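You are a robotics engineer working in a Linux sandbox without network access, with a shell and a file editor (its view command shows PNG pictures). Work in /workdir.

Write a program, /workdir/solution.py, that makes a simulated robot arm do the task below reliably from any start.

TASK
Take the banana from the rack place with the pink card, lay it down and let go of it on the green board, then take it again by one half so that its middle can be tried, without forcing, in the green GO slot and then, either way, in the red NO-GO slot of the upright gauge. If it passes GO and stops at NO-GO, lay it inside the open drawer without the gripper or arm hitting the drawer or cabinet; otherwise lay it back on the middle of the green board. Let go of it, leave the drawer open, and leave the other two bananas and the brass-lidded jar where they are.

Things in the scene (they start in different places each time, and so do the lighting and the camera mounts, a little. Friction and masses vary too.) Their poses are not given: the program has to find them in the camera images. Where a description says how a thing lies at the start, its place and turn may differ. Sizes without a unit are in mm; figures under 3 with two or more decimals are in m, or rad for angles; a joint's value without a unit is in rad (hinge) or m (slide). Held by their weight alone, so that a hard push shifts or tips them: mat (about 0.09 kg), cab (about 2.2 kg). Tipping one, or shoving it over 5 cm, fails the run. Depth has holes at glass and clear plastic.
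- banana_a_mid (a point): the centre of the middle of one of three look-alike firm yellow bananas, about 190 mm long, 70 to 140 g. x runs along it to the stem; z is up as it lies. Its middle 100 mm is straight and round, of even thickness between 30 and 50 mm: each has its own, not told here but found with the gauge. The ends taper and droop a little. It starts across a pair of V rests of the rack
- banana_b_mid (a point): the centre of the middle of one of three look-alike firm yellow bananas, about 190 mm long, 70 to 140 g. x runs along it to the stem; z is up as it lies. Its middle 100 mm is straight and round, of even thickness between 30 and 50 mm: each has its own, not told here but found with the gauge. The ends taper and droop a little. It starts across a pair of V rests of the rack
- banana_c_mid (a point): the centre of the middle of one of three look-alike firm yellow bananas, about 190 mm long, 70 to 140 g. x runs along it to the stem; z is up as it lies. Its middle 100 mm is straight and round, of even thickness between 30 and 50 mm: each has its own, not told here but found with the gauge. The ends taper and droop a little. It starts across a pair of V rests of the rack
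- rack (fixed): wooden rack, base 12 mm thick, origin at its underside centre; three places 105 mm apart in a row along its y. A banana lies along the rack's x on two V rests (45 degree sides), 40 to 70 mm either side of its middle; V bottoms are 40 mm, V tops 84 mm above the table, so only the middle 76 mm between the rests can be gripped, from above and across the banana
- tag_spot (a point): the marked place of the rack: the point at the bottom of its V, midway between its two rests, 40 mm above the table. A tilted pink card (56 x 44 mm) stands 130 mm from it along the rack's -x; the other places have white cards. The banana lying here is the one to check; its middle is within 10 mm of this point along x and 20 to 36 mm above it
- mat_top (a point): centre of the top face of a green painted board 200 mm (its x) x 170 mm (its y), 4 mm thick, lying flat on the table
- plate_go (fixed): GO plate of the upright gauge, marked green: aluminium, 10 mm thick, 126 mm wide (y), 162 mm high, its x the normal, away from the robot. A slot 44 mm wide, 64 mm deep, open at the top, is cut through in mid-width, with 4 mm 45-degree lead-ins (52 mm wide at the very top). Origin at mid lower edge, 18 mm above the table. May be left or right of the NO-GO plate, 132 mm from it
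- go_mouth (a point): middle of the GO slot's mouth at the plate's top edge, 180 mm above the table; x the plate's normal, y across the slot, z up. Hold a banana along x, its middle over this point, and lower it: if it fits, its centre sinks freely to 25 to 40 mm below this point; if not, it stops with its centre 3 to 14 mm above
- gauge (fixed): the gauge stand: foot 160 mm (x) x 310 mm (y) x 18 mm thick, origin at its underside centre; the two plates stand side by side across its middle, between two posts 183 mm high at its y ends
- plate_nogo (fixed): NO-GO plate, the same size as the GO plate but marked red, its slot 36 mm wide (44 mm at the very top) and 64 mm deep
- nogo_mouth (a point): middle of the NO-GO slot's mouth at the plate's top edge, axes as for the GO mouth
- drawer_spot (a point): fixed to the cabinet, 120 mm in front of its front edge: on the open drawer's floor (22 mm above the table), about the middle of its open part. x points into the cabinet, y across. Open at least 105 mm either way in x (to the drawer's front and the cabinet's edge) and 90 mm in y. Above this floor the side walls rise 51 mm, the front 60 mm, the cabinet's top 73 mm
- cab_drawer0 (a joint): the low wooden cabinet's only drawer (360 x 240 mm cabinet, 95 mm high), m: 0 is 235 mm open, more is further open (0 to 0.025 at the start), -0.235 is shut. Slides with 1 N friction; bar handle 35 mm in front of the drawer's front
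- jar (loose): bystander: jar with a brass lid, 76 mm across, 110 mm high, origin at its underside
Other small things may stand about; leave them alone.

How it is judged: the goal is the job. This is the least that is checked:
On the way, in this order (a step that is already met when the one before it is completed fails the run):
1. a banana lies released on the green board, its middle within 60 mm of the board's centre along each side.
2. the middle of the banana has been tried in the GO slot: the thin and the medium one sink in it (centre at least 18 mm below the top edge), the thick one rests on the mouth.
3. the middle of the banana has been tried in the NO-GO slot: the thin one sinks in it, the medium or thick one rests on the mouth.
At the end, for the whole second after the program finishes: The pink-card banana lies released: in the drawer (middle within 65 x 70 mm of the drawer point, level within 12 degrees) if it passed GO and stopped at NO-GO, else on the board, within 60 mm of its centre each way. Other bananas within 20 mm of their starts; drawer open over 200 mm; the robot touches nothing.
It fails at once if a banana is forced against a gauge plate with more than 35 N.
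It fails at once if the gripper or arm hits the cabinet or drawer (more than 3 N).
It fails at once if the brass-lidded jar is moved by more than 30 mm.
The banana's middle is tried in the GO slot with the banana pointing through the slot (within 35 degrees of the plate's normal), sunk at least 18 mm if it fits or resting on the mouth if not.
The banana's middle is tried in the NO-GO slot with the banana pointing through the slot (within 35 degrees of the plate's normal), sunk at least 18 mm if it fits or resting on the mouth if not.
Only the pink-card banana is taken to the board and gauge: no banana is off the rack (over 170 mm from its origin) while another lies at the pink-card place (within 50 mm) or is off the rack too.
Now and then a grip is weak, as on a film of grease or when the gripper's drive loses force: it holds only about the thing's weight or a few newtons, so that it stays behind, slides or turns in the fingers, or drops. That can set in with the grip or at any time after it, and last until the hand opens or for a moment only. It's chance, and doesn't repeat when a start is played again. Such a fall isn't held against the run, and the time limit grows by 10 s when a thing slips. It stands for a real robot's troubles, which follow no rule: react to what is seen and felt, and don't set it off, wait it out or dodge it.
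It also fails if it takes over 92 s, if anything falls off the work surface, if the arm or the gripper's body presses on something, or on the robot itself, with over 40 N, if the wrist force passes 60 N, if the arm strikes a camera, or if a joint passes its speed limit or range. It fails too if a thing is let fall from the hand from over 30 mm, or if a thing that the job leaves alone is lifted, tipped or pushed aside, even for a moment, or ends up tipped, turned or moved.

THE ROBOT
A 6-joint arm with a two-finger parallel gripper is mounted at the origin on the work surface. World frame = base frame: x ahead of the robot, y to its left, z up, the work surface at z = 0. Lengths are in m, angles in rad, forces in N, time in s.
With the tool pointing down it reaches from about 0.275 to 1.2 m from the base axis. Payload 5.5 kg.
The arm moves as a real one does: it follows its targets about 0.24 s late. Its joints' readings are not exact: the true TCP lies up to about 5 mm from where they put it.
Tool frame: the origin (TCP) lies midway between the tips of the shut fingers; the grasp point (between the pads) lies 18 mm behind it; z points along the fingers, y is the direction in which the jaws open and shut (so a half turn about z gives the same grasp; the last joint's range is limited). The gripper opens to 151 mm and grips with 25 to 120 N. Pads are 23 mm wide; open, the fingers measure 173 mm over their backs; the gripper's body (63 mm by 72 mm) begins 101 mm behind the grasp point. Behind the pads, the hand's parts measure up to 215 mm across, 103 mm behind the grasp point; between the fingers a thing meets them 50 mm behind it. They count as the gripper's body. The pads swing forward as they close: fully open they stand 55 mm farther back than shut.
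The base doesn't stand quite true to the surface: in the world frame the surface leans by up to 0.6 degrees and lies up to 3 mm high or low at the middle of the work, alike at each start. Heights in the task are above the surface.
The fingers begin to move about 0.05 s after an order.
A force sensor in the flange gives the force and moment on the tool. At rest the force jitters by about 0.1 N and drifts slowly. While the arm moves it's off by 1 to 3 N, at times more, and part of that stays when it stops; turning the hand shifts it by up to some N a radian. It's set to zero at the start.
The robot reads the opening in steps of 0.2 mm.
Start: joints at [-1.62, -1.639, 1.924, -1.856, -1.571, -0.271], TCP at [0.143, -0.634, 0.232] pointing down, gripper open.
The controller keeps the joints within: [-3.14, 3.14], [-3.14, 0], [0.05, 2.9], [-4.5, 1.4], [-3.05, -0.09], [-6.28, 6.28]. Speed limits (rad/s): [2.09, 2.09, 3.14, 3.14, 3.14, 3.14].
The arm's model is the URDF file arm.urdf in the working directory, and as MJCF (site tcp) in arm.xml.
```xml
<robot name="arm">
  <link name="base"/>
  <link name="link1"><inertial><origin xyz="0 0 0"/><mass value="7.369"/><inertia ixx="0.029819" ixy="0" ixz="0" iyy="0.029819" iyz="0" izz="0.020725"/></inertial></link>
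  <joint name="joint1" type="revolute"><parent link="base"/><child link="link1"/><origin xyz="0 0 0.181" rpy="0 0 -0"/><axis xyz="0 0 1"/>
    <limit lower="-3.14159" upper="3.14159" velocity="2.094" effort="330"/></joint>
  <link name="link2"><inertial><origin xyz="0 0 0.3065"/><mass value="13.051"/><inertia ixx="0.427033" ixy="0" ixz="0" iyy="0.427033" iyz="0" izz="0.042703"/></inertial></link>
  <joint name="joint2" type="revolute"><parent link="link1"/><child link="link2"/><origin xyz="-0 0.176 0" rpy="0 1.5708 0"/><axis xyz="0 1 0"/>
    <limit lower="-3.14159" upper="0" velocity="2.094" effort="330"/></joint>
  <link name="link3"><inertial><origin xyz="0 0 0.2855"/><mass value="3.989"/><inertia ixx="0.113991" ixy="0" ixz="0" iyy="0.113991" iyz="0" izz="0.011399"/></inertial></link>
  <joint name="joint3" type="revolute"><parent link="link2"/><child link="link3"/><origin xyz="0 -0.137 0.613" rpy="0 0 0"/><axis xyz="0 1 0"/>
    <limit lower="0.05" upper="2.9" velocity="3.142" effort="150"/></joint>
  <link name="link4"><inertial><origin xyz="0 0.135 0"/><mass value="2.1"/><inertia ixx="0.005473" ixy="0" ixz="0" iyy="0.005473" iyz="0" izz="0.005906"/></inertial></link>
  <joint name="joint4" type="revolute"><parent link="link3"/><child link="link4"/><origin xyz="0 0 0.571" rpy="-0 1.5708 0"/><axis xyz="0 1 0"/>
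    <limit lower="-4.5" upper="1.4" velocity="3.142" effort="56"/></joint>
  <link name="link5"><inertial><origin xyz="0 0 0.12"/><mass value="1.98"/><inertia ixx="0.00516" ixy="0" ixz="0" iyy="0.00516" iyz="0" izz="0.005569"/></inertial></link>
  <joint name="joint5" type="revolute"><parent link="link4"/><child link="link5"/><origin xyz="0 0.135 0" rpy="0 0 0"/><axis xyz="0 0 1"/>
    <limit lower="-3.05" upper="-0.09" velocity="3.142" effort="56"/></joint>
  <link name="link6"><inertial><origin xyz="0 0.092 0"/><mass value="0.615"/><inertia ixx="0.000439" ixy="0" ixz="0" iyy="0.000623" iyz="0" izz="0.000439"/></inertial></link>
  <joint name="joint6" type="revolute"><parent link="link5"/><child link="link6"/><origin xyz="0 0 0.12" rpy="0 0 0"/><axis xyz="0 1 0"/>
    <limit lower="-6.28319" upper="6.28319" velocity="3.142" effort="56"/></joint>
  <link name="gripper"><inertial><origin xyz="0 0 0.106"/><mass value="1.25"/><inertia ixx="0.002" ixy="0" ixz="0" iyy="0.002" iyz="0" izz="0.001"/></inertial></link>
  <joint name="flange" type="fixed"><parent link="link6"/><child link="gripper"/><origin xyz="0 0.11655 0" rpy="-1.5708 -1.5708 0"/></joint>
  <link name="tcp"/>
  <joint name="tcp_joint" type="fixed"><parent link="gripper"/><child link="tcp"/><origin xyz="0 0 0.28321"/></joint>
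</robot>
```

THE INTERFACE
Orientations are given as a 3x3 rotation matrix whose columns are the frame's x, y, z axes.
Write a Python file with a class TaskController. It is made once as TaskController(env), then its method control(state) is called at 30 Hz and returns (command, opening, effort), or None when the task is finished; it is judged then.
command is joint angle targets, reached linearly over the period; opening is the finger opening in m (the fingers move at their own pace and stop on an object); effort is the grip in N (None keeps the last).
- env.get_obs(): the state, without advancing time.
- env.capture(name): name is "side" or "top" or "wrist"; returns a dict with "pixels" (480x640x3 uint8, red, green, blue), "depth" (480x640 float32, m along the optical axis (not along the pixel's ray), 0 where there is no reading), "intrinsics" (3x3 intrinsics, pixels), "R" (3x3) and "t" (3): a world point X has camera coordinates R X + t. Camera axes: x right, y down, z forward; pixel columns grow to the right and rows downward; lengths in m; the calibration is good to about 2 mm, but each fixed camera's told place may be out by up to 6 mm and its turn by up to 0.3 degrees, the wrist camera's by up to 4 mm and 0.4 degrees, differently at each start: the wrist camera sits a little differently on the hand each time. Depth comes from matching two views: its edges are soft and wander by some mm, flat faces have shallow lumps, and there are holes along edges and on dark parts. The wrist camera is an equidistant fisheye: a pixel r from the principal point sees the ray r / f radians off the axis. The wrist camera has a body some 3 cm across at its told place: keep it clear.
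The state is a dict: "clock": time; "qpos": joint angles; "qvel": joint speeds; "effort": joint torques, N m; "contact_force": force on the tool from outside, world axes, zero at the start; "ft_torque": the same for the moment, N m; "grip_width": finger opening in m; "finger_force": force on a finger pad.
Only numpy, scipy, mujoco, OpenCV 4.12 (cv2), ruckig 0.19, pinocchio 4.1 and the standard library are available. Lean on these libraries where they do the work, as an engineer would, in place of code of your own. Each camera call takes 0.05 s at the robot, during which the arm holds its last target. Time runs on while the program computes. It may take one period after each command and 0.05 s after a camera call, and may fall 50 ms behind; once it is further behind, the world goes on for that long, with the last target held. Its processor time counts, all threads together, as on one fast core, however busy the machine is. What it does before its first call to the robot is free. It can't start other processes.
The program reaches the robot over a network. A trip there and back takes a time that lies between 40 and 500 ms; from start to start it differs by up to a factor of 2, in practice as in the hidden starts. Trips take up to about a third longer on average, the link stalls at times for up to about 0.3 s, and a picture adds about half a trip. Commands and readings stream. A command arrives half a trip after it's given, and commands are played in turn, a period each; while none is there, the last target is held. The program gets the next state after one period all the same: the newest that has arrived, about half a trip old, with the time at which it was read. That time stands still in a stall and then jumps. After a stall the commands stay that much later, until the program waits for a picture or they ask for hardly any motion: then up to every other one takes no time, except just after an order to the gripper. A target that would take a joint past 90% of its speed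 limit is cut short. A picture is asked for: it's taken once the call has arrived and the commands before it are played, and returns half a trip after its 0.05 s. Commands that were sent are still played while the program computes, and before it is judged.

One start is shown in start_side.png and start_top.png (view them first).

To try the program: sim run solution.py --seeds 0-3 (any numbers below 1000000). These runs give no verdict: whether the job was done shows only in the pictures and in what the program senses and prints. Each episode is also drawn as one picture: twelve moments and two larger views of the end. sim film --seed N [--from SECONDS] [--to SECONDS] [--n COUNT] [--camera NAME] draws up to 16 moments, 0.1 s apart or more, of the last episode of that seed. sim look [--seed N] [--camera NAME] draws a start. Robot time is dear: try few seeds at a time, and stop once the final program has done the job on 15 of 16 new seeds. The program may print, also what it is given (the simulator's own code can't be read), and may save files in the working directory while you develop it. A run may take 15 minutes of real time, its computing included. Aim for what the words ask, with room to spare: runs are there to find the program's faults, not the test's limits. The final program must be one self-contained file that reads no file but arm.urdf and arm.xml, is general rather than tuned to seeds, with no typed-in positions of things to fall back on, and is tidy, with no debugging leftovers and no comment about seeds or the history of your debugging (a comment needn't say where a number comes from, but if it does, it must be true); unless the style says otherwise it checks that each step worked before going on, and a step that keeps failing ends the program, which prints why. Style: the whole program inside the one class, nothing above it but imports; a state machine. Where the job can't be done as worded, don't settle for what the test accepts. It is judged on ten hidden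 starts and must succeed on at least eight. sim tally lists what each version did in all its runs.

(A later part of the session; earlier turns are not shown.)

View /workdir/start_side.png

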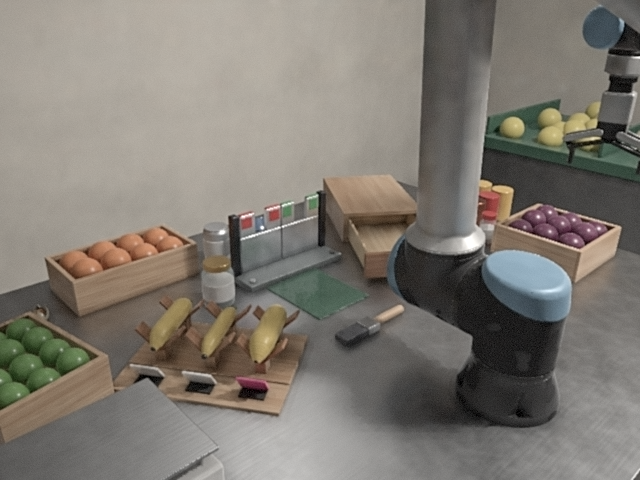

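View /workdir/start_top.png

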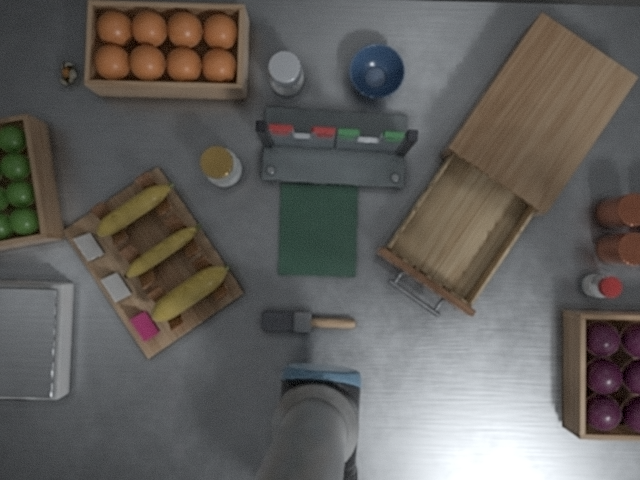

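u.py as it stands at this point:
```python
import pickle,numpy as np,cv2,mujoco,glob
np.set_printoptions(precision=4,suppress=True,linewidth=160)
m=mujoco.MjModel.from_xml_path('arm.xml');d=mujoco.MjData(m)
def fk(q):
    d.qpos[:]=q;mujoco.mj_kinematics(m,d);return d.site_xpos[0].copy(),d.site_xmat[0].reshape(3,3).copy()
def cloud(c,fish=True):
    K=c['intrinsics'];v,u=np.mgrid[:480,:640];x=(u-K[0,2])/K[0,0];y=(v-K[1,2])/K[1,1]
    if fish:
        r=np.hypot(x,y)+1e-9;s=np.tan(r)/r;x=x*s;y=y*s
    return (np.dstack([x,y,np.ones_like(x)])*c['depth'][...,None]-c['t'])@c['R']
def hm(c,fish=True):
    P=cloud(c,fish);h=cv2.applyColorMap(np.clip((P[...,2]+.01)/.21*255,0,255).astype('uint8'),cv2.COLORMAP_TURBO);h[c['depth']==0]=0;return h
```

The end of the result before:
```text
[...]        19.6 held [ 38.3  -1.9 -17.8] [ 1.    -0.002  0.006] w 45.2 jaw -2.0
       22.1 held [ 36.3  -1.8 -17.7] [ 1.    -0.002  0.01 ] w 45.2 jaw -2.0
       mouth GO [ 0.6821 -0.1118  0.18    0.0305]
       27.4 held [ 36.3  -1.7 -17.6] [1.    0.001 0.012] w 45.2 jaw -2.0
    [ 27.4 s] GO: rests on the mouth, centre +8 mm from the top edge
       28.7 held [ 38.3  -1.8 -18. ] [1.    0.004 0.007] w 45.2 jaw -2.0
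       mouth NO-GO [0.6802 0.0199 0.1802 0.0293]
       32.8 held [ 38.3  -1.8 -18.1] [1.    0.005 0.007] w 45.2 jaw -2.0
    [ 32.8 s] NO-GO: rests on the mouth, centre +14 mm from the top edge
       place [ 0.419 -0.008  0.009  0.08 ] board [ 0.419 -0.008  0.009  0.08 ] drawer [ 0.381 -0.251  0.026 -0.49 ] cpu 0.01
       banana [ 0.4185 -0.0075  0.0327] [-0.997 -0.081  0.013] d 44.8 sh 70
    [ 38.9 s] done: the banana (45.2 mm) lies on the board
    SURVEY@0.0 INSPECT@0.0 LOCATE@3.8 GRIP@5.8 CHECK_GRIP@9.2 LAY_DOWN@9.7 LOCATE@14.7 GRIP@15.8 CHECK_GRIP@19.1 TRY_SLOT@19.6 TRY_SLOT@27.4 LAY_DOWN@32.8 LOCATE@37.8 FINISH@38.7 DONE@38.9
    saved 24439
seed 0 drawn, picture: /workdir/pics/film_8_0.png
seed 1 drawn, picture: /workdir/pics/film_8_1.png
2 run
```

View /workdir/pics/film_8_1.png

```bash
cd /workdir; cat > tr.py <<'E'
from u import *
import sys
r=pickle.load(open(f'd/r{sys.argv[1]}.pkl','rb'));step=int(sys.argv[2]);W=[tuple(map(float,a.split('-'))) for a in sys.argv[3:]]
for i,(st,n,c,m_,o) in enumerate(r['log']):
    if i%step==0 and any(a<=st['clock']<=b for a,b in W):
        print('%.2f %-9s cz %.1f mz %.1f dxy %.1f %.1f F %5.1f %5.1f %5.1f T %5.2f %5.2f w %.1f ff %.0f'%(st['clock'],n,c[2]*1e3,m_[2]*1e3,*((m_-c)[:2]*1e3),*st['contact_force'],*st['ft_torque'][:2],st['grip_width']*1e3,st['finger_force']))
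E
python tr.py 24439 2 7.5-9.3 12.4-14.4 23.5-27.3; echo; python tr.py 2652 3 13-15 23.5-33
```

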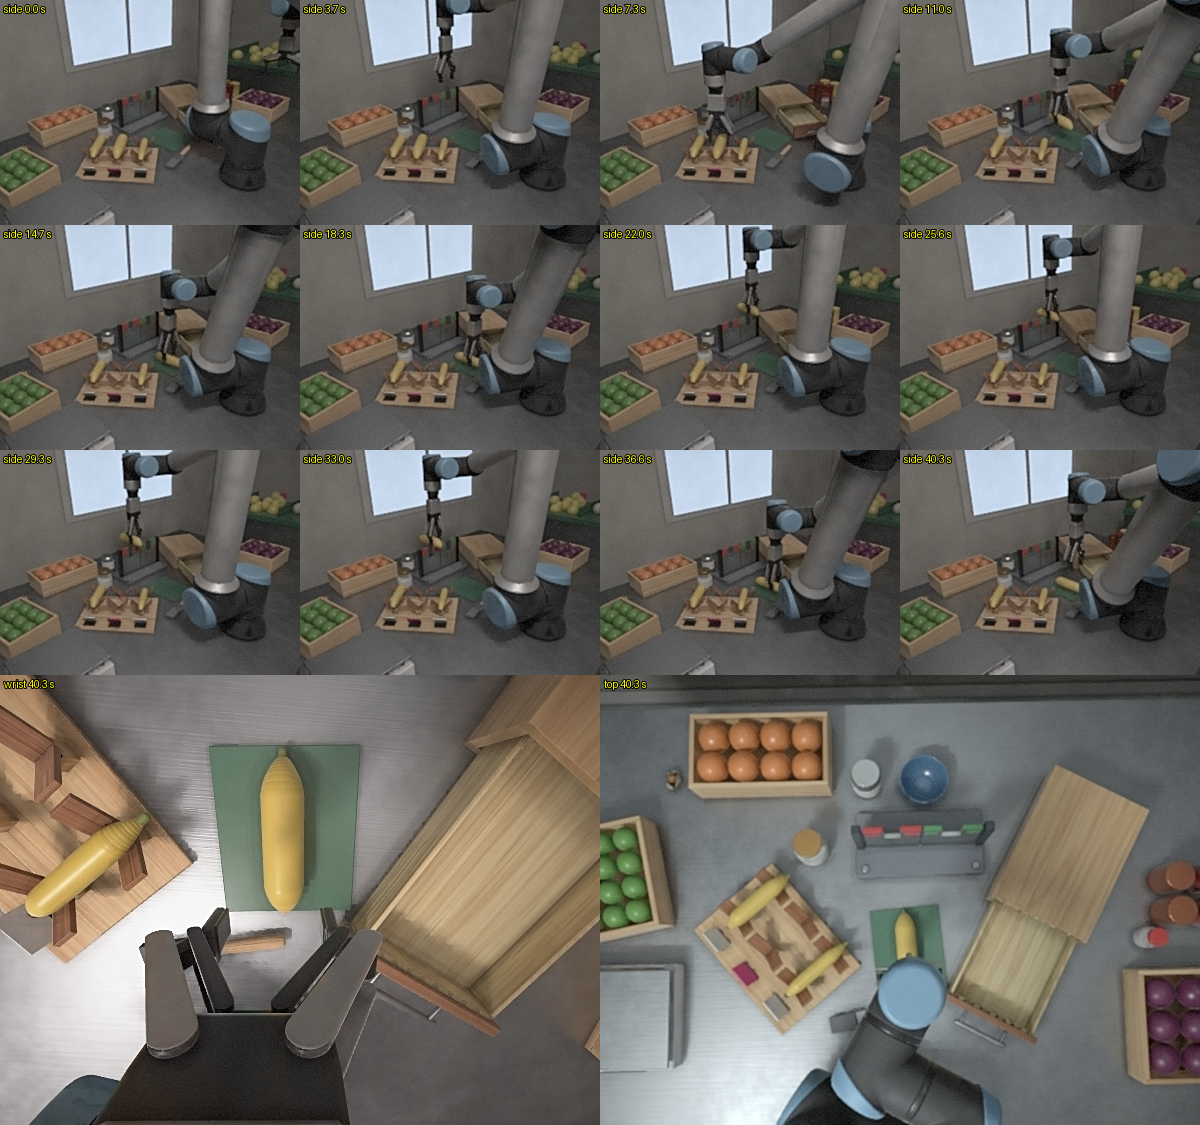

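```text
7.52 GRIP      cz 64.1 mz 74.7 dxy 0.0 0.0 F   1.0   2.2   1.1 T -0.03  0.02 w 69.4 ff 0
7.58 GRIP      cz 61.4 mz 73.3 dxy 0.1 0.0 F   1.3   2.0   0.8 T -0.03  0.01 w 69.4 ff 0
7.64 GRIP      cz 58.9 mz 71.7 dxy 0.1 0.0 F   1.8   1.8   0.7 T -0.03  0.01 w 69.4 ff 0
7.69 GRIP      cz 58.2 mz 70.2 dxy 0.1 0.0 F   1.7   1.9   0.3 T -0.02  0.02 w 69.4 ff 0
7.78 GRIP      cz 58.2 mz 67.0 dxy 0.1 0.0 F   1.8   1.5   1.0 T -0.03  0.01 w 69.4 ff 0
7.85 GRIP      cz 58.2 mz 64.6 dxy 0.0 0.0 F   1.4   2.6   0.4 T -0.03  0.02 w 69.4 ff 0
7.92 GRIP      cz 58.2 mz 62.5 dxy -0.0 -0.0 F   1.1   1.7   0.2 T -0.03  0.03 w 69.4 ff 0
7.97 GRIP      cz 58.2 mz 61.1 dxy -0.0 -0.0 F   2.4   1.8   0.4 T -0.03  0.02 w 69.4 ff 0
8.05 GRIP      cz 58.2 mz 59.9 dxy -0.0 -0.0 F   1.7   2.4   0.4 T -0.04  0.02 w 69.4 ff 0
8.12 GRIP      cz 58.2 mz 59.2 dxy -0.0 -0.0 F   1.6   2.0   1.0 T -0.03  0.02 w 69.4 ff 0
8.17 GRIP      cz 58.2 mz 58.9 dxy -0.0 -0.0 F   2.1   2.3   0.7 T -0.03  0.02 w 69.4 ff 0
8.24 GRIP      cz 58.2 mz 58.6 dxy -0.0 -0.0 F   1.7   2.2   0.8 T -0.03  0.02 w 69.4 ff 0
8.31 GRIP      cz 58.2 mz 58.5 dxy -0.0 -0.0 F   1.8   2.4   0.9 T -0.03  0.01 w 67.9 ff 0
8.38 GRIP      cz 58.2 mz 58.4 dxy -0.0 -0.0 F   1.6   2.2   0.8 T -0.03  0.02 w 57.8 ff 0
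8.45 GRIP      cz 58.2 mz 58.2 dxy -0.3 -0.2 F  -8.6  -5.2  25.6 T -2.79  3.79 w 46.4 ff 36
8.52 GRIP      cz 58.2 mz 58.4 dxy -0.3 -0.4 F -10.5  -4.7  18.0 T -2.75  4.65 w 45.5 ff 59
8.58 GRIP      cz 58.2 mz 58.4 dxy -0.3 -0.3 F -10.1  -4.6  17.5 T -2.75  4.57 w 45.5 ff 59
8.64 GRIP      cz 58.8 mz 58.4 dxy -0.3 -0.3 F -10.2  -4.7  17.8 T -2.75  4.60 w 45.5 ff 59
8.72 GRIP      cz 62.9 mz 58.4 dxy -0.3 -0.3 F -10.3  -4.6  17.7 T -2.76  4.62 w 45.5 ff 59
8.78 GRIP      cz 71.5 mz 58.4 dxy -0.3 -0.4 F -10.3  -4.5  17.5 T -2.75  4.57 w 45.5 ff 59
8.84 GRIP      cz 81.4 mz 58.5 dxy -0.3 -0.4 F  -7.4  -4.1  12.7 T -2.52  3.59 w 45.2 ff 60
8.92 GRIP      cz 91.4 mz 59.2 dxy -0.4 -0.2 F   0.9   2.5  -1.4 T  0.01  0.02 w 45.2 ff 62
8.98 GRIP      cz 100.8 mz 62.0 dxy -0.3 -0.1 F   1.5   2.4  -2.2 T -0.00  0.03 w 45.2 ff 62
9.03 GRIP      cz 106.7 mz 65.5 dxy -0.3 -0.1 F   2.0   1.6  -2.5 T -0.02  0.04 w 45.2 ff 62
9.12 GRIP      cz 108.2 mz 73.5 dxy -0.1 -0.0 F   1.3   1.7  -1.3 T -0.01  0.03 w 45.2 ff 62
9.18 CHECK_GRIP cz 108.2 mz 81.2 dxy 0.0 0.0 F   2.2   2.5  -1.1 T -0.01  0.04 w 45.2 ff 62
9.25 CHECK_GRIP cz 108.2 mz 89.0 dxy 0.2 0.1 F   2.3   2.6  -0.5 T -0.00  0.03 w 45.2 ff 62
12.43 LAY_DOWN  cz 20.8 mz 21.5 dxy -0.1 0.0 F   1.3   6.7   0.0 T  0.02  0.01 w 45.2 ff 62
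12.47 LAY_DOWN  cz 20.5 mz 21.3 dxy -0.1 0.0 F   1.3   6.8   0.2 T  0.03  0.01 w 45.2 ff 62
12.56 LAY_DOWN  cz 19.9 mz 21.0 dxy -0.1 0.0 F   1.7   6.9   0.0 T  0.02  0.01 w 45.2 ff 62
12.62 LAY_DOWN  cz 19.4 mz 20.9 dxy -0.1 0.0 F   1.6   7.0   0.5 T  0.02  0.01 w 45.2 ff 62
12.68 LAY_DOWN  cz 18.9 mz 20.8 dxy -0.1 0.0 F   1.4   7.0   0.4 T  0.02  0.02 w 45.2 ff 62
12.75 LAY_DOWN  cz 18.3 mz 20.6 dxy -0.1 0.0 F   0.9   6.9   0.3 T  0.02  0.02 w 45.2 ff 62
12.82 LAY_DOWN  cz 17.8 mz 20.2 dxy -0.1 0.0 F   1.0   7.4   0.3 T  0.03  0.01 w 45.2 ff 62
12.89 LAY_DOWN  cz 17.3 mz 19.8 dxy -0.1 0.0 F   1.6   6.9  -0.1 T  0.03  0.02 w 45.2 ff 62
12.96 LAY_DOWN  cz 16.7 mz 19.4 dxy -0.1 0.0 F   1.6   7.1   0.2 T  0.02  0.02 w 45.2 ff 62
13.03 LAY_DOWN  cz 16.2 mz 18.9 dxy -0.1 0.0 F   1.2   7.0   0.3 T  0.02  0.01 w 45.2 ff 62
13.09 LAY_DOWN  cz 15.7 mz 18.4 dxy -0.1 0.0 F   1.8   7.3  -0.4 T  0.02  0.00 w 45.2 ff 62
13.16 LAY_DOWN  cz 15.1 mz 17.9 dxy -0.1 0.0 F   1.0   6.6  -0.1 T  0.02  0.03 w 45.2 ff 62
13.22 LAY_DOWN  cz 14.6 mz 17.3 dxy -0.1 0.0 F   1.4   6.7  -0.3 T  0.02  0.02 w 45.2 ff 62
13.27 LAY_DOWN  cz 14.1 mz 17.0 dxy -0.1 0.0 F   1.7   7.4  -0.2 T  0.03  0.01 w 45.2 ff 62
13.36 LAY_DOWN  cz 13.5 mz 16.3 dxy -0.1 0.0 F   1.8   6.8   0.1 T  0.02  0.02 w 45.2 ff 62
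13.43 LAY_DOWN  cz 13.0 mz 15.8 dxy -0.1 0.0 F   1.9   6.8  -0.4 T  0.02  0.01 w 45.2 ff 62
13.49 LAY_DOWN  cz 12.5 mz 15.2 dxy -0.1 0.0 F   1.7   7.1   0.0 T  0.03  0.01 w 45.2 ff 62
13.56 LAY_DOWN  cz 11.9 mz 14.7 dxy -0.1 0.0 F   1.8   7.1   0.1 T  0.02  0.01 w 45.2 ff 62
13.62 LAY_DOWN  cz 11.4 mz 14.2 dxy -0.1 0.0 F   1.6   6.9  -0.5 T  0.03  0.02 w 45.2 ff 62
13.69 LAY_DOWN  cz 10.9 mz 13.6 dxy -0.1 0.0 F   1.9   7.2   0.3 T  0.04 -0.02 w 45.2 ff 62
13.75 LAY_DOWN  cz 10.9 mz 13.4 dxy 0.2 -0.1 F  -0.1   8.1  11.1 T  0.40  0.78 w 45.2 ff 63
13.82 LAY_DOWN  cz 12.6 mz 13.3 dxy 0.8 -0.4 F  -1.2   9.0  18.7 T  0.63  1.26 w 45.2 ff 64
13.89 LAY_DOWN  cz 13.4 mz 13.0 dxy 1.0 -0.5 F   1.8   6.5  -0.5 T -0.06 -0.05 w 47.9 ff 4
13.96 LAY_DOWN  cz 13.4 mz 11.9 dxy 0.2 -0.1 F   1.0   7.4  -0.3 T  0.05  0.07 w 58.2 ff 0
14.03 LAY_DOWN  cz 13.4 mz 11.7 dxy -0.0 0.0 F   1.9   6.8  -0.3 T  0.04  0.03 w 68.3 ff 0
14.08 LAY_DOWN  cz 13.4 mz 12.1 dxy -0.1 0.0 F   1.7   7.3   0.2 T  0.03  0.02 w 69.4 ff 0
14.16 LAY_DOWN  cz 13.4 mz 12.5 dxy -0.0 0.0 F   1.7   7.3   0.4 T  0.02  0.02 w 69.4 ff 0
14.22 LAY_DOWN  cz 14.0 mz 12.9 dxy 0.0 -0.0 F   1.8   7.3   0.1 T  0.03  0.01 w 69.4 ff 0
14.29 LAY_DOWN  cz 18.2 mz 13.1 dxy 0.0 -0.0 F   1.8   7.7   0.3 T  0.03  0.02 w 69.4 ff 0
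14.36 LAY_DOWN  cz 28.0 mz 13.2 dxy 0.0 -0.0 F   1.2   7.1   0.1 T  0.03  0.02 w 69.4 ff 0
14.40 LAY_DOWN  cz 40.9 mz 13.3 dxy -0.0 0.0 F   1.5   7.2  -0.2 T  0.03  0.02 w 69.4 ff 0
23.50 TRY_SLOT  cz 180.4 mz 180.7 dxy -0.1 0.0 F   1.5   6.8  -0.4 T  0.02  0.05 w 45.2 ff 62
23.57 TRY_SLOT  cz 180.4 mz 180.5 dxy -0.1 0.0 F   1.6   6.9  -0.6 T  0.02  0.05 w 45.2 ff 62
23.62 TRY_SLOT  cz 180.4 mz 180.4 dxy -0.1 0.0 F   1.9   6.7  -0.1 T  0.02  0.05 w 45.2 ff 62
23.70 TRY_SLOT  cz 180.1 mz 180.4 dxy -0.1 0.0 F   1.9   7.0  -0.6 T  0.03  0.05 w 45.2 ff 62
23.76 TRY_SLOT  cz 179.7 mz 180.3 dxy -0.1 0.0 F   2.0   6.9  -0.2 T  0.02  0.05 w 45.2 ff 62
23.82 TRY_SLOT  cz 179.3 mz 180.3 dxy -0.1 0.0 F   2.6   6.5  -0.3 T  0.02  0.06 w 45.2 ff 62
23.90 TRY_SLOT  cz 178.9 mz 180.2 dxy -0.1 0.0 F   2.1   6.6  -0.3 T  0.02  0.05 w 45.2 ff 62
23.97 TRY_SLOT  cz 178.5 mz 180.1 dxy -0.1 0.0 F   2.3   7.3  -0.1 T  0.02  0.04 w 45.2 ff 62
24.02 TRY_SLOT  cz 178.1 mz 179.9 dxy -0.1 0.0 F   2.2   7.1  -0.6 T  0.01  0.05 w 45.2 ff 62
24.10 TRY_SLOT  cz 177.7 mz 179.6 dxy -0.1 0.0 F   1.4   6.2  -0.3 T  0.02  0.06 w 45.2 ff 62
24.16 TRY_SLOT  cz 177.3 mz 179.3 dxy -0.1 0.0 F   1.5   6.5  -0.3 T  0.03  0.04 w 45.2 ff 62
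24.23 TRY_SLOT  cz 176.9 mz 178.9 dxy -0.1 0.0 F   1.6   6.8  -0.3 T  0.02  0.05 w 45.2 ff 62
24.29 TRY_SLOT  cz 176.5 mz 178.5 dxy -0.1 0.0 F   1.6   6.6  -0.3 T  0.03  0.04 w 45.2 ff 62
24.37 TRY_SLOT  cz 176.1 mz 178.1 dxy -0.1 0.0 F   1.9   7.0  -0.5 T  0.02  0.05 w 45.2 ff 62
24.43 TRY_SLOT  cz 175.7 mz 177.7 dxy -0.1 0.0 F   1.4   6.9  -0.6 T  0.02  0.05 w 45.2 ff 62
24.49 TRY_SLOT  cz 175.3 mz 177.4 dxy -0.1 0.0 F   2.0   7.1  -0.7 T  0.03  0.05 w 45.2 ff 62
24.56 TRY_SLOT  cz 174.9 mz 177.0 dxy -0.1 0.0 F   1.6   6.9  -0.6 T  0.02  0.05 w 45.2 ff 62
24.63 TRY_SLOT  cz 174.5 mz 176.5 dxy -0.1 0.0 F   2.0   6.9  -0.4 T  0.02  0.05 w 45.2 ff 62
24.70 TRY_SLOT  cz 174.1 mz 176.1 dxy -0.1 0.0 F   1.8   7.3  -0.3 T  0.02  0.05 w 45.2 ff 62
24.76 TRY_SLOT  cz 173.7 mz 175.8 dxy -0.1 0.0 F   1.9   7.1  -0.5 T  0.01  0.05 w 45.2 ff 62
24.83 TRY_SLOT  cz 173.3 mz 175.3 dxy -0.1 0.0 F   1.5   7.0  -0.4 T  0.02  0.04 w 45.2 ff 62
24.90 TRY_SLOT  cz 172.9 mz 174.9 dxy -0.1 0.0 F   1.8   6.9  -0.8 T  0.02  0.04 w 45.2 ff 62
24.97 TRY_SLOT  cz 172.5 mz 174.5 dxy -0.1 0.0 F   2.0   6.8  -0.6 T  0.03  0.05 w 45.2 ff 62
25.03 TRY_SLOT  cz 172.1 mz 174.1 dxy -0.1 0.0 F   2.2   6.7  -0.5 T  0.03  0.05 w 45.2 ff 62
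25.09 TRY_SLOT  cz 171.7 mz 173.8 dxy -0.1 0.0 F   2.6   6.5  -0.2 T  0.03  0.05 w 45.2 ff 62
25.17 TRY_SLOT  cz 171.3 mz 173.3 dxy -0.1 0.0 F   2.0   6.8  -0.0 T  0.02  0.04 w 45.2 ff 62
25.23 TRY_SLOT  cz 170.9 mz 172.9 dxy -0.1 0.0 F   1.8   6.9  -0.3 T  0.01  0.03 w 45.2 ff 62
25.30 TRY_SLOT  cz 170.5 mz 172.5 dxy -0.1 0.0 F   2.0   7.0  -0.1 T  0.02  0.04 w 45.2 ff 62
25.36 TRY_SLOT  cz 170.1 mz 172.2 dxy -0.1 0.0 F   2.0   7.2  -0.5 T  0.02  0.04 w 45.2 ff 62
25.41 TRY_SLOT  cz 169.7 mz 171.9 dxy -0.1 0.0 F   1.8   6.3  -0.1 T -0.14  0.04 w 45.2 ff 62
25.50 TRY_SLOT  cz 169.3 mz 171.4 dxy 0.0 -0.1 F   1.6   5.5   0.6 T -0.43  0.05 w 45.2 ff 62
25.57 TRY_SLOT  cz 168.9 mz 171.1 dxy 0.1 -0.2 F   1.5   5.2   1.5 T -0.63  0.07 w 45.2 ff 62
25.62 TRY_SLOT  cz 168.5 mz 170.8 dxy 0.1 -0.2 F   1.7   4.4   1.8 T -0.81  0.09 w 45.2 ff 62
25.70 TRY_SLOT  cz 168.1 mz 170.4 dxy 0.2 -0.3 F   1.9   4.0   2.4 T -1.05  0.11 w 45.2 ff 62
25.77 TRY_SLOT  cz 168.3 mz 170.1 dxy 0.2 -0.4 F   1.6   3.8   3.2 T -1.27  0.12 w 45.2 ff 62
25.83 TRY_SLOT  cz 169.8 mz 169.8 dxy 0.2 -0.5 F   1.5   2.8   3.9 T -1.50  0.11 w 45.2 ff 62
25.90 TRY_SLOT  cz 170.3 mz 169.5 dxy 0.3 -0.6 F   1.2   2.6   4.1 T -1.72  0.13 w 45.2 ff 62
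25.96 TRY_SLOT  cz 170.3 mz 169.3 dxy 0.3 -0.6 F   1.6   2.1   3.8 T -1.85  0.05 w 45.2 ff 62
26.03 TRY_SLOT  cz 170.3 mz 169.4 dxy 0.3 -0.6 F   2.5   1.9   2.6 T -1.84 -0.29 w 45.2 ff 62
26.10 TRY_SLOT  cz 170.3 mz 169.6 dxy 0.3 -0.6 F   3.5   1.8   0.1 T -1.89 -0.54 w 45.2 ff 62
26.17 TRY_SLOT  cz 170.3 mz 169.9 dxy 0.2 -0.5 F   2.6   2.5  -0.2 T -1.75 -0.35 w 45.2 ff 62
26.23 TRY_SLOT  cz 170.3 mz 170.1 dxy 0.2 -0.5 F   3.1   2.3  -0.5 T -1.63 -0.26 w 45.2 ff 62
26.30 TRY_SLOT  cz 170.3 mz 170.2 dxy 0.1 -0.5 F   2.6   2.8  -0.4 T -1.54 -0.23 w 45.2 ff 62
26.37 TRY_SLOT  cz 170.3 mz 170.3 dxy 0.1 -0.4 F   2.6   3.2  -0.5 T -1.48 -0.19 w 45.2 ff 62
26.43 TRY_SLOT  cz 170.3 mz 170.4 dxy 0.1 -0.4 F   2.5   2.7  -0.8 T -1.44 -0.17 w 45.2 ff 62
26.48 TRY_SLOT  cz 170.3 mz 170.4 dxy 0.1 -0.4 F   2.7   3.1  -0.3 T -1.43 -0.17 w 45.2 ff 62
26.75 TRY_SLOT  cz 170.9 mz 170.4 dxy 0.1 -0.4 F   2.4   3.0  -0.8 T -1.39 -0.14 w 45.2 ff 62
26.80 TRY_SLOT  cz 174.5 mz 170.4 dxy 0.1 -0.4 F   2.2   2.8  -0.5 T -1.40 -0.15 w 45.2 ff 62
26.80 TRY_SLOT  cz 179.8 mz 170.4 dxy 0.1 -0.4 F   2.2   2.8  -0.5 T -1.40 -0.15 w 45.2 ff 62
26.95 TRY_SLOT  cz 185.1 mz 170.5 dxy 0.1 -0.4 F   2.4   3.5  -0.7 T -1.27 -0.11 w 45.2 ff 62
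27.02 TRY_SLOT  cz 190.5 mz 170.7 dxy 0.1 -0.3 F   2.2   3.9  -0.8 T -1.16 -0.06 w 45.2 ff 62
27.08 TRY_SLOT  cz 195.8 mz 170.9 dxy -0.0 -0.3 F   2.3   4.1  -1.2 T -0.83 -0.04 w 45.2 ff 62
27.15 TRY_SLOT  cz 201.1 mz 172.0 dxy -0.1 -0.1 F   1.8   5.9  -1.9 T  0.05  0.07 w 45.2 ff 62
27.22 TRY_SLOT  cz 205.8 mz 174.3 dxy -0.2 0.1 F   2.1   6.2  -1.7 T  0.03  0.07 w 45.2 ff 62
27.28 TRY_SLOT  cz 207.3 mz 177.7 dxy -0.2 0.1 F   1.3   6.4  -1.9 T  0.03  0.07 w 45.2 ff 62

13.03 LAY_DOWN  cz 19.7 mz 20.7 dxy -0.1 0.0 F  -4.5  -0.7  -0.6 T -0.03  0.19 w 27.8 ff 61
13.13 LAY_DOWN  cz 19.4 mz 20.1 dxy -0.1 0.0 F  -4.7  -0.4  -0.1 T -0.03  0.19 w 27.8 ff 61
13.24 LAY_DOWN  cz 18.6 mz 19.9 dxy -0.1 0.0 F  -4.6  -0.6  -0.5 T -0.03  0.19 w 27.8 ff 61
13.35 LAY_DOWN  cz 17.8 mz 19.7 dxy -0.1 0.0 F  -4.7  -0.7  -0.3 T -0.03  0.20 w 27.8 ff 61
13.44 LAY_DOWN  cz 17.0 mz 19.5 dxy -0.1 0.0 F  -5.3  -0.2  -0.6 T -0.01  0.21 w 27.8 ff 61
13.54 LAY_DOWN  cz 16.2 mz 19.0 dxy -0.1 0.0 F  -5.3  -0.3  -0.5 T -0.01  0.21 w 27.8 ff 61
13.64 LAY_DOWN  cz 15.4 mz 18.3 dxy -0.1 0.0 F  -4.9  -1.0  -1.1 T -0.05  0.21 w 27.8 ff 61
13.74 LAY_DOWN  cz 14.6 mz 17.6 dxy -0.1 0.0 F  -4.5  -0.7  -0.7 T -0.03  0.20 w 27.8 ff 61
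13.84 LAY_DOWN  cz 13.8 mz 16.8 dxy -0.1 0.0 F  -4.8  -0.7  -0.9 T -0.03  0.20 w 27.8 ff 61
13.95 LAY_DOWN  cz 13.0 mz 16.0 dxy -0.1 0.0 F  -5.6  -0.1  -0.4 T -0.01  0.21 w 27.8 ff 61
14.03 LAY_DOWN  cz 12.2 mz 15.4 dxy -0.1 0.0 F  -5.1  -0.2  -0.7 T -0.01  0.21 w 27.8 ff 61
14.13 LAY_DOWN  cz 11.4 mz 14.5 dxy -0.1 0.0 F  -4.9  -0.0  -0.7 T -0.00  0.21 w 27.8 ff 61
14.23 LAY_DOWN  cz 10.7 mz 13.9 dxy 0.0 -0.0 F  -7.9   0.8  10.3 T  0.39  1.24 w 27.8 ff 62
14.34 LAY_DOWN  cz 12.8 mz 13.7 dxy 0.8 -0.3 F -10.3   1.6  22.8 T  0.73  2.17 w 27.8 ff 64
14.43 LAY_DOWN  cz 13.9 mz 13.5 dxy 1.4 -0.6 F  -3.8  -1.3  13.5 T  0.02  0.14 w 28.4 ff 53
14.55 LAY_DOWN  cz 13.9 mz 11.8 dxy 0.1 -0.0 F  -5.3  -0.5  -0.1 T -0.02  0.24 w 45.9 ff 0
14.65 LAY_DOWN  cz 13.9 mz 12.2 dxy -0.1 0.0 F  -4.9  -0.7  -0.3 T -0.04  0.20 w 52.2 ff 0
14.74 LAY_DOWN  cz 13.9 mz 12.9 dxy 0.0 -0.0 F  -4.9  -0.5  -0.7 T -0.02  0.20 w 52.2 ff 0
14.82 LAY_DOWN  cz 18.6 mz 13.3 dxy 0.0 -0.0 F  -4.8  -0.3  -0.2 T -0.03  0.19 w 52.2 ff 0
14.93 LAY_DOWN  cz 34.7 mz 13.6 dxy 0.0 -0.0 F  -4.6  -0.5  -0.5 T -0.03  0.20 w 52.2 ff 0
23.53 TRY_SLOT  cz 194.7 mz 213.9 dxy -0.9 0.2 F  -9.1  -4.3  -0.7 T -0.19  0.38 w 27.8 ff 61
23.62 TRY_SLOT  cz 188.2 mz 211.3 dxy -0.4 0.1 F  -8.7  -5.3  -0.8 T -0.20  0.37 w 27.8 ff 61
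23.73 TRY_SLOT  cz 187.4 mz 206.2 dxy -0.1 0.1 F  -9.1  -5.1  -0.1 T -0.20  0.38 w 27.8 ff 61
23.81 TRY_SLOT  cz 187.4 mz 200.9 dxy -0.1 0.0 F  -8.4  -4.5  -0.8 T -0.18  0.37 w 27.8 ff 61
23.93 TRY_SLOT  cz 187.4 mz 194.1 dxy -0.2 0.0 F  -8.5  -5.0  -1.6 T -0.18  0.38 w 27.8 ff 61
24.02 TRY_SLOT  cz 187.4 mz 190.6 dxy -0.2 0.0 F  -8.8  -4.3  -1.6 T -0.19  0.36 w 27.8 ff 61
24.06 TRY_SLOT  cz 187.4 mz 189.9 dxy -0.2 0.0 F  -8.7  -4.9  -2.0 T -0.19  0.36 w 27.8 ff 61
24.06 TRY_SLOT  cz 187.4 mz 189.9 dxy -0.2 0.0 F  -8.7  -4.9  -2.0 T -0.19  0.36 w 27.8 ff 61
24.32 TRY_SLOT  cz 187.4 mz 187.6 dxy -0.1 0.0 F  -8.5  -5.0  -0.9 T -0.21  0.36 w 27.8 ff 61
24.43 TRY_SLOT  cz 187.4 mz 187.4 dxy -0.1 0.0 F  -8.3  -5.3  -0.4 T -0.20  0.37 w 27.8 ff 61
24.50 TRY_SLOT  cz 187.3 mz 187.4 dxy -0.1 0.0 F  -8.5  -5.4  -0.8 T -0.20  0.35 w 27.8 ff 61
24.63 TRY_SLOT  cz 186.7 mz 187.3 dxy -0.1 0.0 F  -8.7  -5.0  -1.0 T -0.19  0.37 w 27.8 ff 61
24.73 TRY_SLOT  cz 186.1 mz 187.3 dxy -0.1 0.0 F  -9.1  -4.9  -0.7 T -0.19  0.37 w 27.8 ff 61
24.80 TRY_SLOT  cz 185.5 mz 187.2 dxy -0.1 0.0 F  -8.4  -4.4  -0.5 T -0.18  0.36 w 27.8 ff 61
24.93 TRY_SLOT  cz 184.9 mz 186.9 dxy -0.1 0.0 F  -8.9  -4.9  -0.6 T -0.20  0.37 w 27.8 ff 61
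25.02 TRY_SLOT  cz 184.3 mz 186.5 dxy -0.1 0.0 F  -8.7  -4.9  -0.5 T -0.20  0.37 w 27.8 ff 61
25.13 TRY_SLOT  cz 183.7 mz 185.9 dxy -0.1 0.0 F  -8.5  -4.9  -1.0 T -0.20  0.37 w 27.8 ff 61
25.20 TRY_SLOT  cz 183.1 mz 185.5 dxy -0.1 0.0 F  -8.7  -4.9  -0.9 T -0.19  0.38 w 27.8 ff 61
25.32 TRY_SLOT  cz 182.5 mz 184.8 dxy -0.1 0.0 F  -9.0  -4.5  -0.7 T -0.18  0.38 w 27.8 ff 61
25.43 TRY_SLOT  cz 181.9 mz 184.2 dxy -0.1 0.0 F  -8.7  -4.9  -1.3 T -0.19  0.37 w 27.8 ff 61
25.52 TRY_SLOT  cz 181.3 mz 183.6 dxy -0.1 0.0 F  -8.6  -4.9  -0.7 T -0.19  0.38 w 27.8 ff 61
25.62 TRY_SLOT  cz 180.7 mz 183.0 dxy -0.1 -0.0 F  -8.8  -5.3  -0.4 T -0.19  0.37 w 27.8 ff 61
25.73 TRY_SLOT  cz 180.1 mz 182.4 dxy -0.1 0.0 F  -9.1  -5.0   0.1 T -0.18  0.37 w 27.8 ff 61
25.78 TRY_SLOT  cz 179.5 mz 182.1 dxy -0.1 0.0 F  -8.6  -4.5  -0.0 T -0.18  0.37 w 27.8 ff 61
25.78 TRY_SLOT  cz 179.1 mz 182.1 dxy -0.1 0.0 F  -8.6  -4.5  -0.0 T -0.18  0.37 w 27.8 ff 61
26.00 TRY_SLOT  cz 178.8 mz 180.8 dxy -0.1 0.0 F  -8.7  -4.9   0.0 T -0.18  0.38 w 27.8 ff 61
26.12 TRY_SLOT  cz 178.2 mz 180.3 dxy -0.1 -0.0 F  -8.6  -5.0  -0.0 T -0.18  0.37 w 27.8 ff 61
26.23 TRY_SLOT  cz 177.6 mz 179.9 dxy -0.1 0.0 F  -8.9  -4.9  -0.1 T -0.18  0.38 w 27.8 ff 61
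26.32 TRY_SLOT  cz 177.0 mz 179.5 dxy -0.1 0.0 F  -9.0  -5.2  -0.6 T -0.19  0.38 w 27.8 ff 61
26.43 TRY_SLOT  cz 176.4 mz 179.0 dxy -0.1 0.0 F  -9.1  -5.5  -0.8 T -0.20  0.38 w 27.8 ff 61
26.52 TRY_SLOT  cz 175.8 mz 178.4 dxy -0.1 -0.0 F  -9.2  -4.8  -0.4 T -0.19  0.39 w 27.8 ff 61
26.62 TRY_SLOT  cz 175.2 mz 177.9 dxy -0.1 0.0 F  -9.3  -5.3  -0.9 T -0.21  0.38 w 27.8 ff 61
26.73 TRY_SLOT  cz 174.6 mz 177.3 dxy -0.1 0.0 F  -9.1  -5.3  -0.6 T -0.20  0.40 w 27.8 ff 61
26.82 TRY_SLOT  cz 174.0 mz 176.7 dxy -0.1 0.0 F  -8.9  -5.5  -0.6 T -0.21  0.38 w 27.8 ff 61
26.92 TRY_SLOT  cz 173.4 mz 176.1 dxy -0.1 0.0 F  -9.1  -5.4  -0.9 T -0.21  0.38 w 27.8 ff 61
26.92 TRY_SLOT  cz 173.1 mz 176.1 dxy -0.1 0.0 F  -9.1  -5.4  -0.9 T -0.21  0.38 w 27.8 ff 61
27.12 TRY_SLOT  cz 173.1 mz 174.9 dxy -0.1 0.0 F  -8.8  -5.2  -1.2 T -0.20  0.38 w 27.8 ff 61
27.23 TRY_SLOT  cz 172.5 mz 174.3 dxy -0.1 0.0 F  -9.0  -4.6  -0.9 T -0.18  0.38 w 27.8 ff 61
27.31 TRY_SLOT  cz 171.9 mz 174.0 dxy -0.1 0.0 F  -8.6  -5.1  -1.2 T -0.19  0.36 w 27.8 ff 61
27.43 TRY_SLOT  cz 171.3 mz 173.5 dxy -0.1 0.0 F  -8.4  -4.6  -0.9 T -0.19  0.36 w 27.8 ff 61
27.52 TRY_SLOT  cz 170.7 mz 173.1 dxy -0.1 0.0 F  -8.5  -4.6  -0.7 T -0.19  0.37 w 27.8 ff 61
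27.62 TRY_SLOT  cz 170.1 mz 172.6 dxy -0.1 0.0 F  -8.9  -4.3  -0.7 T -0.18  0.38 w 27.8 ff 61
27.72 TRY_SLOT  cz 169.5 mz 172.1 dxy -0.1 0.0 F  -8.7  -4.6  -1.1 T -0.19  0.38 w 27.8 ff 61
27.83 TRY_SLOT  cz 168.9 mz 171.4 dxy -0.1 0.0 F  -9.5  -4.5  -1.0 T -0.19  0.39 w 27.8 ff 61
27.90 TRY_SLOT  cz 168.3 mz 171.0 dxy -0.1 0.0 F  -9.2  -4.9  -0.7 T -0.18  0.38 w 27.8 ff 61
28.02 TRY_SLOT  cz 167.7 mz 170.3 dxy -0.1 0.0 F  -9.3  -4.5  -0.9 T -0.19  0.39 w 27.8 ff 61
28.11 TRY_SLOT  cz 167.1 mz 169.8 dxy -0.1 0.0 F  -9.2  -4.8  -0.9 T -0.18  0.39 w 27.8 ff 61
28.22 TRY_SLOT  cz 166.5 mz 169.1 dxy -0.1 0.0 F  -9.5  -4.5  -0.8 T -0.19  0.39 w 27.8 ff 61
28.32 TRY_SLOT  cz 165.9 mz 168.5 dxy -0.1 0.0 F  -8.9  -5.0  -0.5 T -0.19  0.38 w 27.8 ff 61
28.42 TRY_SLOT  cz 165.3 mz 167.9 dxy -0.1 0.0 F  -9.3  -4.5  -0.1 T -0.19  0.37 w 27.8 ff 61
28.42 TRY_SLOT  cz 164.9 mz 167.9 dxy -0.1 0.0 F  -9.3  -4.5  -0.1 T -0.19  0.37 w 27.8 ff 61
28.42 TRY_SLOT  cz 164.9 mz 167.9 dxy -0.1 0.0 F  -9.3  -4.5  -0.1 T -0.19  0.37 w 27.8 ff 61
28.73 TRY_SLOT  cz 164.7 mz 166.2 dxy -0.1 0.0 F  -8.6  -4.5  -0.6 T -0.19  0.35 w 27.8 ff 61
28.80 TRY_SLOT  cz 164.1 mz 165.9 dxy -0.1 0.0 F  -8.3  -4.4  -0.7 T -0.18  0.36 w 27.8 ff 61
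28.91 TRY_SLOT  cz 163.5 mz 165.6 dxy -0.1 0.0 F  -8.8  -4.3  -0.5 T -0.18  0.38 w 27.8 ff 61
29.02 TRY_SLOT  cz 162.9 mz 165.2 dxy -0.1 0.0 F  -8.4  -4.4  -0.2 T -0.16  0.36 w 27.8 ff 61
29.12 TRY_SLOT  cz 162.3 mz 164.9 dxy -0.1 0.0 F  -8.5  -4.6  -0.4 T -0.18  0.38 w 27.8 ff 61
29.22 TRY_SLOT  cz 161.7 mz 164.5 dxy -0.1 0.0 F  -8.5  -5.0  -1.3 T -0.18  0.37 w 27.8 ff 61
29.32 TRY_SLOT  cz 161.4 mz 163.9 dxy -0.1 0.0 F  -8.5  -5.2  -0.3 T -0.19  0.37 w 27.8 ff 61
29.43 TRY_SLOT  cz 161.4 mz 163.4 dxy -0.1 0.0 F  -8.9  -4.7  -0.8 T -0.19  0.38 w 27.8 ff 61
29.52 TRY_SLOT  cz 161.4 mz 162.8 dxy -0.1 0.0 F  -8.8  -4.6  -1.2 T -0.19  0.37 w 27.8 ff 61
29.60 TRY_SLOT  cz 161.3 mz 162.3 dxy -0.1 0.0 F  -9.1  -4.8  -1.1 T -0.19  0.39 w 27.8 ff 61
29.73 TRY_SLOT  cz 159.5 mz 161.7 dxy -0.1 0.0 F  -8.6  -4.6  -1.0 T -0.19  0.37 w 27.8 ff 61
29.82 TRY_SLOT  cz 157.5 mz 161.5 dxy -0.1 0.0 F  -8.7  -4.4  -0.7 T -0.18  0.37 w 27.8 ff 61
29.93 TRY_SLOT  cz 155.5 mz 161.0 dxy -0.1 0.0 F  -8.7  -4.5  -1.1 T -0.19  0.39 w 27.8 ff 61
30.03 TRY_SLOT  cz 153.5 mz 159.8 dxy -0.1 0.0 F  -8.8  -4.9  -0.6 T -0.19  0.36 w 27.8 ff 61
30.12 TRY_SLOT  cz 151.5 mz 158.4 dxy -0.1 0.0 F  -8.9  -4.4  -0.3 T -0.18  0.37 w 27.8 ff 61
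30.15 TRY_SLOT  cz 149.5 mz 158.0 dxy -0.1 0.0 F  -9.0  -4.9  -0.3 T -0.18  0.36 w 27.8 ff 61
30.15 TRY_SLOT  cz 148.0 mz 158.0 dxy -0.1 0.0 F  -9.0  -4.9  -0.3 T -0.18  0.36 w 27.8 ff 61
30.42 TRY_SLOT  cz 147.2 mz 153.6 dxy -0.1 0.0 F  -8.1  -4.9  -1.0 T -0.20  0.36 w 27.8 ff 61
30.52 TRY_SLOT  cz 145.2 mz 152.5 dxy -0.1 0.0 F  -8.5  -5.1  -0.4 T -0.19  0.36 w 27.8 ff 61
30.63 TRY_SLOT  cz 143.2 mz 151.1 dxy -0.1 0.0 F  -9.0  -5.2  -0.7 T -0.18  0.37 w 27.8 ff 61
30.73 TRY_SLOT  cz 141.2 mz 149.7 dxy -0.1 0.0 F  -8.9  -4.6  -0.5 T -0.18  0.38 w 27.8 ff 61
30.83 TRY_SLOT  cz 139.4 mz 148.1 dxy -0.1 0.0 F  -8.3  -4.5  -0.0 T -0.18  0.36 w 27.8 ff 61
30.91 TRY_SLOT  cz 139.4 mz 146.8 dxy -0.1 0.0 F  -9.2  -5.1   0.1 T -0.19  0.38 w 27.8 ff 61
31.02 TRY_SLOT  cz 139.4 mz 144.8 dxy -0.1 0.0 F  -8.8  -4.9  -0.6 T -0.19  0.38 w 27.8 ff 61
31.10 TRY_SLOT  cz 139.4 mz 143.2 dxy -0.1 0.0 F  -9.1  -4.8   0.0 T -0.18  0.38 w 27.8 ff 61
31.23 TRY_SLOT  cz 139.4 mz 141.1 dxy -0.1 0.0 F  -8.2  -4.8  -0.7 T -0.19  0.36 w 27.8 ff 61
31.33 TRY_SLOT  cz 139.4 mz 140.1 dxy -0.1 0.0 F  -8.3  -4.7  -0.7 T -0.20  0.36 w 27.8 ff 61
31.43 TRY_SLOT  cz 139.4 mz 139.7 dxy -0.1 0.0 F  -8.5  -5.2  -1.0 T -0.19  0.36 w 27.8 ff 61
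31.52 TRY_SLOT  cz 139.4 mz 139.5 dxy -0.1 0.0 F  -8.5  -4.9  -1.1 T -0.19  0.36 w 27.8 ff 61
31.61 TRY_SLOT  cz 139.4 mz 139.4 dxy -0.1 0.0 F  -8.5  -4.5  -0.7 T -0.19  0.37 w 27.8 ff 61
31.73 TRY_SLOT  cz 139.4 mz 139.3 dxy -0.1 0.0 F  -8.2  -4.7  -0.4 T -0.19  0.37 w 27.8 ff 61
31.82 TRY_SLOT  cz 139.4 mz 139.3 dxy -0.1 0.0 F  -8.4  -4.9  -0.5 T -0.19  0.36 w 27.8 ff 61
31.82 TRY_SLOT  cz 139.4 mz 139.3 dxy -0.1 0.0 F  -8.4  -4.9  -0.5 T -0.19  0.36 w 27.8 ff 61
32.02 TRY_SLOT  cz 139.4 mz 139.3 dxy -0.1 0.0 F  -8.6  -5.0  -0.5 T -0.18  0.36 w 27.8 ff 61
32.12 TRY_SLOT  cz 139.4 mz 139.3 dxy -0.1 0.0 F  -8.8  -4.6  -0.7 T -0.18  0.37 w 27.8 ff 61
32.42 TRY_SLOT  cz 143.6 mz 139.3 dxy -0.1 0.0 F  -8.3  -4.8  -0.6 T -0.19  0.37 w 27.8 ff 61
32.54 TRY_SLOT  cz 151.5 mz 139.3 dxy -0.1 0.0 F  -8.7  -4.6  -0.6 T -0.19  0.36 w 27.8 ff 61
32.65 TRY_SLOT  cz 159.5 mz 139.8 dxy -0.2 0.0 F  -8.5  -5.5  -1.0 T -0.19  0.37 w 27.8 ff 61
32.76 TRY_SLOT  cz 167.5 mz 142.9 dxy -0.2 0.0 F  -9.1  -5.0  -0.4 T -0.18  0.38 w 27.8 ff 61
32.83 TRY_SLOT  cz 175.5 mz 146.2 dxy -0.2 -0.0 F  -9.0  -5.1  -1.2 T -0.19  0.39 w 27.8 ff 61
32.94 TRY_SLOT  cz 183.5 mz 153.4 dxy -0.1 0.0 F  -9.3  -5.0  -1.9 T -0.19  0.39 w 27.8 ff 61
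```

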